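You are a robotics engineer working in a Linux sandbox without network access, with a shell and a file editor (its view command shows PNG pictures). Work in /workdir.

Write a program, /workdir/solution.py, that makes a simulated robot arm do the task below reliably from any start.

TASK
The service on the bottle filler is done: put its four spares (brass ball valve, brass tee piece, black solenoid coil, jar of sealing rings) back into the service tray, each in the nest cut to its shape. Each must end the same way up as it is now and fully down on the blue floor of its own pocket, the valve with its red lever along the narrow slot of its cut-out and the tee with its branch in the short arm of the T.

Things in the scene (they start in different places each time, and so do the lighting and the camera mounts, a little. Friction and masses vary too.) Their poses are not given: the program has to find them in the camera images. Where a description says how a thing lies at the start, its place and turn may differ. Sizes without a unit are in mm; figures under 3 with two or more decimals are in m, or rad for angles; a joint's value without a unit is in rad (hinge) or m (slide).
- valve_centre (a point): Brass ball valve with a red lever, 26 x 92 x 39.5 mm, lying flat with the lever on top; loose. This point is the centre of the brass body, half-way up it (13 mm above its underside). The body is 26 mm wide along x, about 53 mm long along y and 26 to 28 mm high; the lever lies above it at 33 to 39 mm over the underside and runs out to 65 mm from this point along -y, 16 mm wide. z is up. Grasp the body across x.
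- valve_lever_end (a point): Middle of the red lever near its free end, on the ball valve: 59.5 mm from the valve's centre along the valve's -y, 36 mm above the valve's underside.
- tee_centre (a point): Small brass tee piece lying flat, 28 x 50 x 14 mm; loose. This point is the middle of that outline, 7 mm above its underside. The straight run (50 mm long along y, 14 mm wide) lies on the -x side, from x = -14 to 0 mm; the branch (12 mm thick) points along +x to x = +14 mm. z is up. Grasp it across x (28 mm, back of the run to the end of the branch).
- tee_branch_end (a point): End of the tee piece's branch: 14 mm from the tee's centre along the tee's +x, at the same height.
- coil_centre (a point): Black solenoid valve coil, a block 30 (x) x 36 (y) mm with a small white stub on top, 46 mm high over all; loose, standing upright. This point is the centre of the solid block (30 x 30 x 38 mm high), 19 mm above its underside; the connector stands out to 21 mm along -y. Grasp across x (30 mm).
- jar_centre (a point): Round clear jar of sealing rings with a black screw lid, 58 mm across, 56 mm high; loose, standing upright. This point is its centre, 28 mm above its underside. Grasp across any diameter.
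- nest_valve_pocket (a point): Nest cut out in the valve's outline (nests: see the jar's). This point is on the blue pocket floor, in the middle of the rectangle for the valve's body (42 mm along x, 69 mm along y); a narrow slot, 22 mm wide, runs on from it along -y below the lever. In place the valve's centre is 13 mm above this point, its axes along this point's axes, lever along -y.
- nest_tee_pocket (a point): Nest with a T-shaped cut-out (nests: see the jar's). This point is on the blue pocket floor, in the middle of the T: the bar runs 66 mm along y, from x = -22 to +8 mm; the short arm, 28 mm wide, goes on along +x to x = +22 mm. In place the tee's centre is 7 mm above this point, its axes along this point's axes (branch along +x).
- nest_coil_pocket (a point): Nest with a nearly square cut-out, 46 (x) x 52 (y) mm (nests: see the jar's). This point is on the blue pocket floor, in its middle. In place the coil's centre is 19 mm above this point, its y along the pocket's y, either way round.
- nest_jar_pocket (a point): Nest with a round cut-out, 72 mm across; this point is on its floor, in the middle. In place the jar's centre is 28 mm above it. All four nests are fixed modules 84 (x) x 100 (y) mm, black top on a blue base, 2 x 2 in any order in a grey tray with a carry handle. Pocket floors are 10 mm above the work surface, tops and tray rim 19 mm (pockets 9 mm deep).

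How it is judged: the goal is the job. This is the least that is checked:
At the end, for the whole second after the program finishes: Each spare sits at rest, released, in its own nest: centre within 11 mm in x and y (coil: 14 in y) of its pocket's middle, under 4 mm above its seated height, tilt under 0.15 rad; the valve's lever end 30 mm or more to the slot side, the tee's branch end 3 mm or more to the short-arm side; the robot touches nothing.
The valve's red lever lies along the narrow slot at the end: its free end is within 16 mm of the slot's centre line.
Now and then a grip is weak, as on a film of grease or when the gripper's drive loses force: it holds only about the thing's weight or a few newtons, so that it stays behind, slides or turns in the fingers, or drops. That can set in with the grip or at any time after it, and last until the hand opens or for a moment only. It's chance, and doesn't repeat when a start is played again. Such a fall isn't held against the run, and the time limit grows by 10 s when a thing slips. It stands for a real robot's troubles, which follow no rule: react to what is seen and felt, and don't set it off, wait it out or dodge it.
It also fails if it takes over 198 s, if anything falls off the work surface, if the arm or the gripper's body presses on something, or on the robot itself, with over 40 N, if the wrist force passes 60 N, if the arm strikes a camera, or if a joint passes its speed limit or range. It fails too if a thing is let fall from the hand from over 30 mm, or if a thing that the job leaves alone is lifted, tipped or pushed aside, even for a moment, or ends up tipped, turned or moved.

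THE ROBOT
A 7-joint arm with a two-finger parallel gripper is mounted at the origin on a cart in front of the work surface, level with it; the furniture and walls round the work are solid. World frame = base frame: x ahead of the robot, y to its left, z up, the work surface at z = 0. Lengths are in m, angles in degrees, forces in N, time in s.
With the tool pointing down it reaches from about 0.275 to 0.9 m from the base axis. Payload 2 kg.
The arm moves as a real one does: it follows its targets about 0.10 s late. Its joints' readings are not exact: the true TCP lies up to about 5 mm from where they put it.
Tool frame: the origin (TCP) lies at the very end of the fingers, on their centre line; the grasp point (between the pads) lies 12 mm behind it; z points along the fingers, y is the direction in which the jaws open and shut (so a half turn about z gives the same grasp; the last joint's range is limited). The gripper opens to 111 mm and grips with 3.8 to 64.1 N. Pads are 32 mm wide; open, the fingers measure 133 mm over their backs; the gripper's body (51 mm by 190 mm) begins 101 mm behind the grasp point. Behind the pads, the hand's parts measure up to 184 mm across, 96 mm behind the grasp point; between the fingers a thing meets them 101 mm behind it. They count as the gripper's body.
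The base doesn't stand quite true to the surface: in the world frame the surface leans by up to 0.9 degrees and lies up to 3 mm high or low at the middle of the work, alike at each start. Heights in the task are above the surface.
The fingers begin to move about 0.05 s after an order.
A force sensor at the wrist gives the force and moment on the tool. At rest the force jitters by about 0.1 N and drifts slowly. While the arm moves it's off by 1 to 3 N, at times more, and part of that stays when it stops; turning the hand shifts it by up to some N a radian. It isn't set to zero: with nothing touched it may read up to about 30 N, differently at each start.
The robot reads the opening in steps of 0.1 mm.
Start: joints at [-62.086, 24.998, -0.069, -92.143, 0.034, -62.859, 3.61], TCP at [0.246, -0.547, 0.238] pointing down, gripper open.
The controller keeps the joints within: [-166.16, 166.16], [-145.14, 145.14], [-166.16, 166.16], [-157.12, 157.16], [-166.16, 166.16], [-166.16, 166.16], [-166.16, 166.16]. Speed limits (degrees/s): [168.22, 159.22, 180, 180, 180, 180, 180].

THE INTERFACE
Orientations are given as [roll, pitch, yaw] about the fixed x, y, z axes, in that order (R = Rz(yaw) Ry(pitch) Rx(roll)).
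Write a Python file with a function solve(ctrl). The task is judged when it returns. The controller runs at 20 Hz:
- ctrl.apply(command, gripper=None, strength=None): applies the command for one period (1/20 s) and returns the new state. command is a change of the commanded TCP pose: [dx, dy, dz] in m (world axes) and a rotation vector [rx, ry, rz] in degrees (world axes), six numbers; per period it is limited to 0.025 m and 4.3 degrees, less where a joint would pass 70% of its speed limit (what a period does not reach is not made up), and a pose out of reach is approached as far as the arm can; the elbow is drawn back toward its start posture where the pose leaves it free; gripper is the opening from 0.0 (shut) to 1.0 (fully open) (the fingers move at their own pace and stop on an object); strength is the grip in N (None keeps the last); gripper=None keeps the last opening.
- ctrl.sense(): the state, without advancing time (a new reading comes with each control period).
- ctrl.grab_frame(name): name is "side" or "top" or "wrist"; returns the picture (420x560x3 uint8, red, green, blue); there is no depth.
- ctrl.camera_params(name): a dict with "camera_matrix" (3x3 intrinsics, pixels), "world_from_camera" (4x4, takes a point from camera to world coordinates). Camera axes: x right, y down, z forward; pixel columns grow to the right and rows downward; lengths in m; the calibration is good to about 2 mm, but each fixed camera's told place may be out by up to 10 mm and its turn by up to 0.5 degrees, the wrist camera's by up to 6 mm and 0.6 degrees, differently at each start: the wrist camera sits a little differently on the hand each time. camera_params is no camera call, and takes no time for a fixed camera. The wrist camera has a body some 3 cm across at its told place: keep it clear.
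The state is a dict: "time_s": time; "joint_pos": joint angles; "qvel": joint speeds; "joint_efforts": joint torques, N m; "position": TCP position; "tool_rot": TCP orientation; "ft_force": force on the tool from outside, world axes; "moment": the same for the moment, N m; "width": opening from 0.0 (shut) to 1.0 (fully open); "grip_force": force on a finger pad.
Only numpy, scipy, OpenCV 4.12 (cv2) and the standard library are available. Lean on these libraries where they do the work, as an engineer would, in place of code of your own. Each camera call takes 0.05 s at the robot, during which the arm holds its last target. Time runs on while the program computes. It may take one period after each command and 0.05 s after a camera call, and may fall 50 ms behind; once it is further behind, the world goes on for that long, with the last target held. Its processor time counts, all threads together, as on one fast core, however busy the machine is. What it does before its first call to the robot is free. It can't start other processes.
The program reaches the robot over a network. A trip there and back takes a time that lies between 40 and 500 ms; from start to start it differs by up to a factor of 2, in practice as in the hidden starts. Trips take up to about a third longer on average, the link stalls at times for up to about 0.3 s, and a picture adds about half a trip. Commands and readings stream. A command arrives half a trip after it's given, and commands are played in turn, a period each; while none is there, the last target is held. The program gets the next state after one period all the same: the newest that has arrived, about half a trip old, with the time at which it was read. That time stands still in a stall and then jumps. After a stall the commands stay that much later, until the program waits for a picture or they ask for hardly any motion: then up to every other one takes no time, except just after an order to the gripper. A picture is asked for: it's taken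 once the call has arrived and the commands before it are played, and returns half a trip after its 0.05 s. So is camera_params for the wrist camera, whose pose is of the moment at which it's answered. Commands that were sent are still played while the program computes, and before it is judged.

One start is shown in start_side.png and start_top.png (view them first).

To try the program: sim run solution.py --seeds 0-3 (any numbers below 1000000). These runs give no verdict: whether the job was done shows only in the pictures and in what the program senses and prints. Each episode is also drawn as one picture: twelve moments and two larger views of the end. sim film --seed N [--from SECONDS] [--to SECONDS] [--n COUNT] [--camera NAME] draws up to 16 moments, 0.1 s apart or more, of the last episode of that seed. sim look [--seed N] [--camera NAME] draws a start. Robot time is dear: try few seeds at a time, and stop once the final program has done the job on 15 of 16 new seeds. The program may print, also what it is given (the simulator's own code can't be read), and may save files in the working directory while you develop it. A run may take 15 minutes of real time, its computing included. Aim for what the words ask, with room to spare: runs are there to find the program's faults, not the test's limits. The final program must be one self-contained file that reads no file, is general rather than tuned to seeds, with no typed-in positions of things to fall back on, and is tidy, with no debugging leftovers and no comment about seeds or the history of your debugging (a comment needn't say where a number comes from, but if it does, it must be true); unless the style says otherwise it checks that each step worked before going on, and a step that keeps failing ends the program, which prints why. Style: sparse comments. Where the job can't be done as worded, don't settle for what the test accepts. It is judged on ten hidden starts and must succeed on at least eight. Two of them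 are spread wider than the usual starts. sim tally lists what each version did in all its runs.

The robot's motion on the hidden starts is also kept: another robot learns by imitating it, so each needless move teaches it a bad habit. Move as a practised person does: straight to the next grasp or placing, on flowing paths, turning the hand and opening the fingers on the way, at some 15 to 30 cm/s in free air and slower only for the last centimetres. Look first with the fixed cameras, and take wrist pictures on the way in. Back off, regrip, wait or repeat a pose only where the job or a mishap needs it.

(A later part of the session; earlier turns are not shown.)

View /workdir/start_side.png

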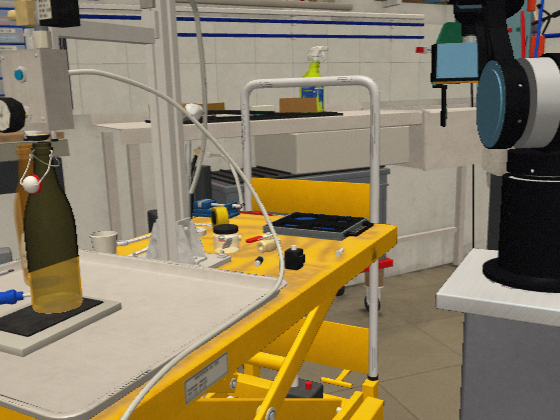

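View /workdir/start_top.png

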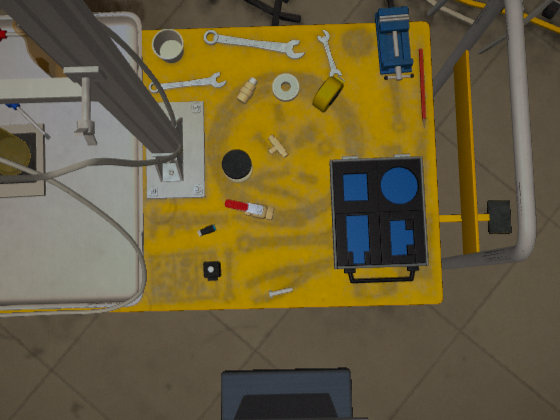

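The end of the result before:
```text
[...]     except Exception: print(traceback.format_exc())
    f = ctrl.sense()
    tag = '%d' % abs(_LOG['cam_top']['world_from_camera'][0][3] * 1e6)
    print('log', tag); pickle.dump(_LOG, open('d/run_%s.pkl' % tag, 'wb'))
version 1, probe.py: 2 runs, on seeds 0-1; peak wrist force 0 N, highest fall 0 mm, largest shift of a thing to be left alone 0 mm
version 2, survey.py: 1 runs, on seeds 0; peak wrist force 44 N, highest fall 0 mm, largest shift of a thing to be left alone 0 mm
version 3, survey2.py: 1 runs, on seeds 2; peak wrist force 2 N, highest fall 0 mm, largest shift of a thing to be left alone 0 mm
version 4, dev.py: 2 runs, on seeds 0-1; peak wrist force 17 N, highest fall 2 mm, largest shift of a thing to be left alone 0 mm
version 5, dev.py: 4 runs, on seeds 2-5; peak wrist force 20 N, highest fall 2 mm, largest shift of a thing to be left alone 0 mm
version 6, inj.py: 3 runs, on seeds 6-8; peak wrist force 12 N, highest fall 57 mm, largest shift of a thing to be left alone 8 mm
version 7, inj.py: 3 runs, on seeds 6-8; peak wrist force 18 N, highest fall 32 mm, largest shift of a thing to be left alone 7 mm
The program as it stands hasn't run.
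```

```bash
cd /workdir && sed -n 258,562p rest.py | cat -n | sed 's/^ *\([0-9]*\)\t/\1 /' ; cat show.py st.py
```

```text
1     radii = np.r_[HAND_BALLS[:, 3], [0.045] * 5]
2     outside = np.maximum(FURNITURE[:, 0] - centres[:, :, None], centres[:, :, None] - FURNITURE[:, 1]).clip(0)
3     clear = (np.sqrt((outside ** 2).sum(3).min(2)) - radii).min(1)
4     clear = np.minimum(clear, scene.gap(relief, hand - HAND_BALLS[:, 3:] * (0, 0, 1)))
5     cable = np.sqrt(((hand[:, :, None] - CABLE) ** 2).sum(3).min((1, 2))) - 0.04
6     clear, cable = (c.reshape(len(paths), -1).min(1) for c in (clear, cable))
7     angles = np.abs(np.degrees(history))
8     missed = np.linalg.norm(ends[:, 7].reshape(len(paths), -1, 3) - paths[:, 1:, :3], axis=2).max(1)
9     return (3 * ramp(clear, 0.025, 0.008) + 600 * np.maximum(0.008 - clear, 0) + 0.8 * ramp(cable, 0.005, -0.02)
10             + 0.1 * np.maximum(angles[..., 2].max(1) - 30, 0) + 2 * np.maximum(angles[..., 6].max(1) - 164, 0)
11             + 0.3 * np.maximum(angles[..., 3].max(1) - 145, 0) + 0.3 * np.maximum(np.degrees(history[..., 5]).max(1) + 14, 0)
12             + 200 * np.maximum(missed - 0.01, 0))
13 
14 
15 def finger_points(q, opening, margin=0.0):
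16     """Points over the ends of both fingers and up their edges."""
17     across = opening / 2 + np.linspace(0, FINGER + margin, 6)
18     ends = product(np.linspace(-PAD - margin, PAD + margin, 13), across, (0,))
19     edges = product((-PAD, PAD), across[::2], np.arange(-10, -100, -10) * MM)
20     local = np.array([*ends, *edges])
21     points = transform(tool_frame(q), np.vstack([local, local * (1, -1, 1)]))
22     points[:, 2] = np.maximum(points[:, 2], q[2] - PAD * abs(np.sin(np.radians(q[4]))))
23     return points
24 
25 
26 def drawn_back(q, z):
27     """The hand pose backed along the fingers up to height z."""
28     axis = tool_frame(q)[:3, 2]
29     return np.r_[q[:3] + axis * max(z - q[2], 0) / axis[2], q[3:]]
30 
31 
32 def cruise_height(scene, wide, a, b, local):
33     """Height of the fingertips at which points fixed to the hand pass over everything between a and b."""
34     qs = np.linspace(a, b, 24) * (1, 1, 0, 1, 1)
35     return -scene.gap(wide, (qs[:, None, :3] + local @ tool_rotations(qs).swapaxes(1, 2)).reshape(-1, 3))
36 
37 
38 def hand_outline(opening):
39     return np.array([(x, y, 0) for x in (-PAD, PAD) for y in np.linspace(-1, 1, 5) * (opening / 2 + FINGER)])
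40 
41 
42 def jaw_lean(pose, yaw):
43     """How far the thing's z axis is turned about the jaws of a hand with this yaw."""
44     up = frame(yaw=-yaw)[:3, :3] @ pose[:3, 2]
45     return np.degrees(np.arctan2(up[0], up[2]))
46 
47 
48 @dataclass
49 class Plan:
50     name: str
51     grip: Grip
52     yaw: float
53     pitch: float
54     place_yaw: float
55     cost: float
56     stand: np.ndarray = None  # pose on the work surface to stand it up at, in place of the pocket
57     opening: float = 0.0
58     slide: float = 0.0       # of the hand along the spare, to miss a neighbour
59     lift: float = 0.0        # of the fingertips, likewise
60 
61     def grasp(self, pose):
62         """The hand pose for the spare at pose, and the spare's pose in the hand once the jaws have squared it."""
63         spare = SPARES[self.name]
64         jaws = (pose @ frame(yaw=self.grip.turn))[:3, 0]
65         yaw = self.yaw + wrap(2 * (np.degrees(np.arctan2(jaws[1], jaws[0])) + 90 - self.yaw)) / 2
66         lean = jaw_lean(pose, yaw)
67         fallen = ramp(abs(lean), 20, 45)
68         level = spare.tips[0] + (spare.middle - spare.tips[0]) * fallen
69         point = np.r_[self.grip.centre, level]
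70         squared = frame(yaw=yaw, pitch=lean) @ frame(yaw=-self.grip.turn + (90 if jaws @ frame(yaw=yaw)[:3, 1] > 0 else -90))
71         squared[:3, 3] = transform(pose, point) - squared[:3, :3] @ point
72         # On a thin spare, a leaning pad holds with its low corner.
73         slide = self.slide - (spare.height < 0.02) * 7 * MM * np.clip(self.pitch / 10, -1, 1)
74         reach = np.array([0, 0, 3 * MM * fallen])
75         if self.grip.righting:    # one finger has to pass the lever
76             between = np.radians(abs(lean - self.pitch))
77             reach[0] = np.sign(lean) * min(20 * np.sin(between) - 9 * np.cos(between) - 19, 0) * MM
78         offset = frame(yaw=yaw, pitch=self.pitch, roll=180)[:3, :3] @ reach + slide * frame(yaw=yaw)[:3, 0]
79         q = np.r_[transform(pose, point) + offset + (0, 0, self.lift), yaw, self.pitch]
80         return q, np.linalg.inv(tool_frame(q)) @ squared
81 
82     def hover(self, pose):
83         q, _ = self.grasp(pose)
84         top = transform(pose, SPARES[self.name].points)[:, 2].max()
85         return drawn_back(q, max(top + 22 * MM, q[2] + 55 * MM))
86 
87     def seat(self, scene, held):
88         """The hand pose at which the held spare stands on the floor of its place."""
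89         spare = SPARES[self.name]
90         place = scene.pocket(self.name) if self.stand is None else self.stand
91         pitch = np.clip(-jaw_lean(frame(roll=180) @ held, 0), -MOST_PITCH, MOST_PITCH)
92         relative = frame(pitch=pitch, roll=180) @ held
93         upright = frame(pitch=-jaw_lean(relative, 0)) @ relative
94         yaws = heading(place) + np.array(spare.turns) - heading(upright)
95         yaw = self.place_yaw + (0 if self.name == "jar" else min(wrap(yaws - self.place_yaw), key=abs))
96         relative = frame(yaw=yaw) @ relative
97         xy = transform(place, np.r_[spare.aim, 0]) - transform(relative, np.array([0, 0, spare.middle]))
98         return np.r_[xy[:2], place[2, 3] - transform(relative, spare.points)[:, 2].min(), yaw, pitch]
99 
100     def release(self, scene, held):
101         """A pocket is too tight for the fingers: they stay over the rim, and the spare settles the last bit."""
102         q = self.seat(scene, held)
103         ledge = scene.surface(q[:3]) + (RIM if self.stand is None else 0)
104         return at_height(raised(q, 2 * MM), ledge + TIP_CLEARANCE + PAD * abs(np.sin(np.radians(q[4]))))
105 
106     @property
107     def release_opening(self):
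108         return self.grip.width + self.grip.extra + 2 * RELEASE_GAP
109 
110 
111 class Planner:
112     def __init__(self, scene, name):
113         self.scene, self.name, self.spare, self.pose = scene, name, SPARES[name], scene.poses[name]
114         self.relief = scene.relief(without=name)
115         self.wide = grown(self.relief, 14 * MM)
116         self.wide_all = grown(scene.relief(), 14 * MM)
117 
118     def approach(self, start, hover, opening):
119         """Waypoints of the empty hand: up out of whatever it is in, then over to the hover pose."""
120         outline = hand_outline(opening)
121         out = drawn_back(start, cruise_height(self.scene, self.wide_all, start, start, outline) + 20 * MM)
122         z = cruise_height(self.scene, self.wide_all, out, hover, outline) + 16 * MM
123         return [at_height(out, z), at_height(hover, z), hover]
124 
125     def carry(self, plan, start, held):
126         """Waypoints of the loaded hand, to just over the pocket."""
127         above = raised(plan.seat(self.scene, held), ABOVE_POCKET)
128         load = np.vstack([transform(held, self.spare.points[::5]), hand_outline(plan.grip.width)])
129         z = max(cruise_height(self.scene, self.wide, start, above, load) + 16 * MM, above[2])
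130         return [at_height(start, z), at_height(above, z), above]
131 
132     def free_stands(self):
133         """Clear places on the work surface: where the spare lies now, or where any of the spares began."""
134         here = np.r_[self.pose[:2, 3], self.scene.surface(self.pose[:3, 3])]
135         stands = [frame(spot, yaw) for spot in (here, *self.scene.homes) for yaw in range(0, 360, 45)]
136         return [s for s in stands if self.scene.gap(self.wide, transform(s, self.spare.points)) > -3 * MM]
137 
138     def options(self, start):
139         def middle_yaw(pose):    # of the last joint's range
140             return np.degrees(np.arctan2(pose[1, 3], pose[0, 3])) + 4
141 
142         def leg_cost(a, b, turn, speed, end_yaw):
143             off = abs(end_yaw - middle_yaw(b))
144             time = max(np.linalg.norm(a[:2] - b[:2, 3]) / speed, abs(turn) / TURN_RATE)
145             return time + (abs(turn) + off) / 300 + max(off - 160, 0) / 10 if off < 185 else np.inf
146 
147         pocket, options = self.scene.pocket(self.name), []
148         for grip, half in product(self.spare.grips, range(-2, 3)):
149             jaws = (self.pose @ frame(yaw=grip.turn))[:3, 0]
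150             yaw = wrap(np.degrees(np.arctan2(jaws[1], jaws[0])) + 90) + 180 * half
151             lean = jaw_lean(self.pose, yaw)
152             to_grasp = grip.cost + leg_cost(start, self.pose, yaw - start[3], FAST, yaw)
153             if abs(jaws[2]) > 0.55 or to_grasp == np.inf or (grip.righting and abs(lean) < 35):
154                 continue
155             upright = frame(yaw=yaw) @ frame(pitch=-lean) @ frame(yaw=-yaw) @ self.pose
156             usual = lean - 65 * np.sign(lean) if grip.righting else lean / 2
157             pitches = [p for p in usual + np.arange(-20, 21, 5) if abs(p) <= MOST_PITCH + 1
158                        and (abs(p - usual) <= 10 if grip.righting else abs(p - lean) <= MOST_PITCH + 12)]
159             for stand, turn, whole in product(self.free_stands() if grip.righting else [None], self.spare.turns, (-360, 0, 360)):
160                 place = pocket if stand is None else stand
161                 place_yaw = yaw + wrap(heading(place) + turn - heading(upright)) + whole
162                 cost = to_grasp + leg_cost(self.pose[:3, 3], place, place_yaw - yaw, CARRY, place_yaw)
163                 options += [Plan(self.name, grip, yaw, p, place_yaw, cost + abs(p - usual) / 10, stand)
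164                             for p in pitches if cost < np.inf]
165         return sorted(options, key=lambda p: p.cost)
166 
167     def fit_fingers(self, plan):
168         """Choose the opening and the exact spot that keep the fingers off the neighbours; returns a cost."""
169         highest = transform(self.pose, self.spare.body)[:, 2].min() + self.spare.tips[1]
170         highest += PAD * abs(np.sin(np.radians(plan.pitch))) / 2 + 3 * MM * (tilt(self.pose) > 5)
171         slides = (0,) if plan.grip.righting else (0, -6, 6, -13, 13) if self.name == "valve" else (0, -6, 6)
172         best = None
173         for gap, slide in product((7.5, 4.5, 3), slides):
174             plan.opening, plan.slide, plan.lift = plan.grip.width + plan.grip.extra + 2 * gap * MM, slide * MM, 0.0
175             q, _ = plan.grasp(self.pose)
176             needs = [max(TIP_CLEARANCE - self.scene.gap(self.relief, finger_points(q, plan.opening, m * MM)), 0)
177                      for m in (6, 2, -1)]
178             # The widest berth that still leaves the pads enough to hold, else as low as the fingers can go.
179             squeeze = next((i for i, need in enumerate(needs) if q[2] + need <= highest), 2)
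180             lift = max(needs[squeeze] - 1.5 * MM * (q[2] + needs[squeeze] > highest), 0)
181             cost = ((7.5 - gap) / 5 + abs(slide) / 6 + 100 * lift + 1.5 * squeeze ** 1.5
182                     + 2000 * max(q[2] + lift - highest, 0))
183             if best is None or cost < best[0]:
184                 best = cost, plan.opening, plan.slide, lift
185             if best[0] < 0.6:
186                 break
187         cost, plan.opening, plan.slide, plan.lift = best
188         return cost
189 
190     def best(self, start, joints, lead=()):
191         """The cheapest way to move the spare. lead: positions that the hand passes first."""
192         options, best = self.options(start), None
193         for first in range(0, min(len(options), 240), 12):
194             batch, paths = options[first:first + 12], []
195             if best is not None and best.cost < batch[0].cost + 0.3:
196                 break
197             for plan in batch:
198                 plan.cost += self.fit_fingers(plan)
199                 q, held = plan.grasp(self.pose)
200                 hover, release = plan.hover(self.pose), plan.release(self.scene, held)
201                 fingers = finger_points(release, plan.release_opening, 3 * MM)
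202                 plan.cost += 1000 * max(-self.scene.gap(self.relief, fingers), 0)
203                 corners = [start, *lead_in(start, lead, hover)]
204                 corners += [*self.approach(corners[-1], hover, plan.opening), q, *self.carry(plan, q, held), release]
205                 counts = [6] * len(lead) + [1, 10, 1, 1, 1, 10, 1, 1]
206                 paths.append(np.vstack([start] + [np.linspace(a, b, n + 1)[1:] for a, b, n in zip(corners, corners[1:], counts)]))
207             for plan, risk in zip(batch, path_risk(self.scene, self.wide, joints, np.array(paths))):
208                 plan.cost += risk
209             best = min(batch + [best] * (best is not None), key=lambda p: p.cost)
210         return best
211 
212 
213 def lead_in(start, positions, hover):
214     """Hand poses at the positions, turning evenly from start toward hover."""
215     line = np.vstack([start[:3], *positions, hover[:3]])
216     run = np.cumsum(np.linalg.norm(np.diff(line, axis=0), axis=1))
217     return [np.r_[p, start[3] + (hover[3] - start[3]) * s / run[-1], 0] for p, s in zip(positions, run)]
218 
219 
220 # ---------------------------------------------------------------- the robot
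221 
222 STRENGTH = 20.0
223 BUMP = 13.0
224 WORST_PLAN = 25.0
225 ATTEMPTS = 6
226 
227 
228 class Arm:
229     def __init__(self, ctrl):
230         self.ctrl, self.state = ctrl, ctrl.sense()
231         self.q = np.r_[self.state["position"], self.state["tool_rot"][2], 0.0]
232         self.free_force = np.array(self.state["ft_force"])
233         self.slipped_at = None
234         camera = ctrl.camera_params("wrist")
235         self.matrix = np.array(camera["camera_matrix"])
236         told = np.linalg.inv(self.tool) @ camera["world_from_camera"]
237         self.mount = calibrate_mount(ctrl.grab_frame("wrist"), self.matrix, told)
238 
239     @property
240     def tool(self):
241         return frame(self.state["position"], *self.state["tool_rot"][::-1])
242 
243     @property
244     def width(self):
245         return self.state["width"] * STROKE
246 
247     @property
248     def joints(self):
249         return np.radians(self.state["joint_pos"])
250 
251     def step(self, q, opening=None):
252         before, after = tool_rotations(np.array([self.q, q]))
253         turn = Rotation.from_matrix(after @ before.T).as_rotvec(degrees=True)
254         gripper = {} if opening is None else {"gripper": min(opening / STROKE, 1.0), "strength": STRENGTH}
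255         self.state = self.ctrl.apply(np.r_[q[:3] - self.q[:3], turn], **gripper)
256         self.q = q
257 
258     def move(self, legs, opening=None, holding=None):
259         """Flow through (pose, speed) legs; the fingers take their opening after the first one.
260 
261         Returns False if it stopped early, on a bump or because the width of the grip left holding.
262         """
263         corners = np.array([self.q] + [q for q, _ in legs])
264         times = np.r_[0, np.cumsum([duration(a, b, v) + 1e-6 for a, (b, v) in zip(corners, legs)])]
265         window = np.hanning(12)[1:-1]
266         clock = np.arange(2 - len(window), np.ceil(times[-1] / PERIOD) + len(window)) * PERIOD
267         path = np.stack([np.convolve(np.interp(clock, times, c), window / window.sum(), "valid") for c in corners.T], 1)
268         self.slipped_at = None
269         for i, q in enumerate(path):
270             velocity = q - self.q
271             self.step(q, opening if i == min(int(times[1] / PERIOD) + 8, len(path) - 1) else None)
272             if np.linalg.norm(self.state["position"] - corners[0, :3]) > 4 * MM:
273                 load = self.state["ft_force"] - self.free_force
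274                 if np.linalg.norm(load) > BUMP:
275                     self.back_off(path[:i])
276                     return False
277                 self.free_force = self.free_force + 0.1 * load
278             if holding is not None and abs(self.width - holding) > 4 * MM:
279                 self.slipped_at = self.tool
280                 for share in (0.8, 0.55, 0.3, 0.1):
281                     self.step(self.q + share * velocity * (i < len(path) - 8))
282                 return False
283         return True
284 
285     def back_off(self, path):
286         touch = np.linalg.norm(path[:, :3] - self.state["position"], axis=1).argmin() if len(path) else 0
287         for q in path[max(touch - 6, 0):][::-1]:
288             self.step(q)
289 
290     def look(self):
291         """A wrist picture, with the pose at which the arm has come to rest."""
292         for _ in range(3):
293             self.step(self.q)
294         image = self.ctrl.grab_frame("wrist")
295         self.state = self.ctrl.sense()
296         for _ in range(12):
297             if np.abs(self.state["qvel"]).max() < 1.5:
298                 break
299             self.step(self.q)
300         error = np.linalg.inv(tool_frame(self.q)) @ self.tool
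301         if np.linalg.norm(error[:3, 3]) > 4 * MM or Rotation.from_matrix(error[:3, :3]).magnitude() > 0.03:
302             self.resync()
303         return View(image, self.matrix, self.tool @ self.mount, self.tool, self.width)
304 
305     def resync(self):
import sys,pickle
from solution import *
import tv,solution
tv.find_steps=solution.find_steps
np.set_printoptions(precision=1,suppress=True,linewidth=200)
o=[]
for tag in sys.argv[1:]:
    L=pickle.load(open(f'd/run_{tag}.pkl','rb'));K=L['cam_wrist']['camera_matrix'];print('==',tag)
    for i,(cam,im,s,ns) in enumerate(L['frames']):
        for n,t in L['notes']:
            if n==i:print('   ',t)
        F=[f for f in L['fits'] if f[0]==i]
        if not F:continue
        v=View(im,K,F[0][3],F[0][4],s['width']*STROKE);G={}
        for f in F:
            k=(f[1] if f[1]!='<listcomp>' else 'settle',f[2])
            if k not in G or f[7]>G[k][7]:G[k]=f
        for (fn,name),f in G.items():
            d=(f[6]-f[5])[:3,3]*1e3
            if fn=='in_hand':d=f[4][:3,:3].T@d
            print(f" {i} t{s['time_s']:.1f} {fn} {name} n{len(F)} sup {f[7]:.2f} d{d} yaw{wrap(heading(f[6])-heading(f[5])):.1f} tilt{tilt(f[6]):.1f} at{f[6][:3,3]*1e3} w{s['width']*111:.1f} gf{s['grip_force']:.1f} qv{abs(s['qvel']).max():.1f}")
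            if name!='tray' and fn!='settle_coil':o.append(tv.over(v,spare_edges(name),f[6],txt=f'{tag} {i} {fn} {f[7]:.2f}',r=85))
o=[cv2.resize(x,(320,320),interpolation=cv2.INTER_AREA) for x in o];tv.sheet(o,6)
import pickle,sys,numpy as np
np.set_printoptions(precision=1,suppress=True,linewidth=200)
L=pickle.load(open(f'd/run_{sys.argv[1]}.pkl','rb'));a,b=map(float,sys.argv[2:4]);p=L['frames'][0][2]['position'].copy();nf=0
for c,k,s,n in L['states']:
    p+=c[:3]
    if n!=nf and a<s['time_s']<b:f=L['frames'][n-1][2];print('FRAME',n-1,round(f['time_s'],2),f['position']*1e3)
    nf=n
    if a<s['time_s']<b:print(p*1e3,k,round(s['time_s'],2),s['position']*1e3,round(abs(s['qvel']).max(),1),s['ft_force'],round(s['width']*111,1),round(s['grip_force'],1))
```

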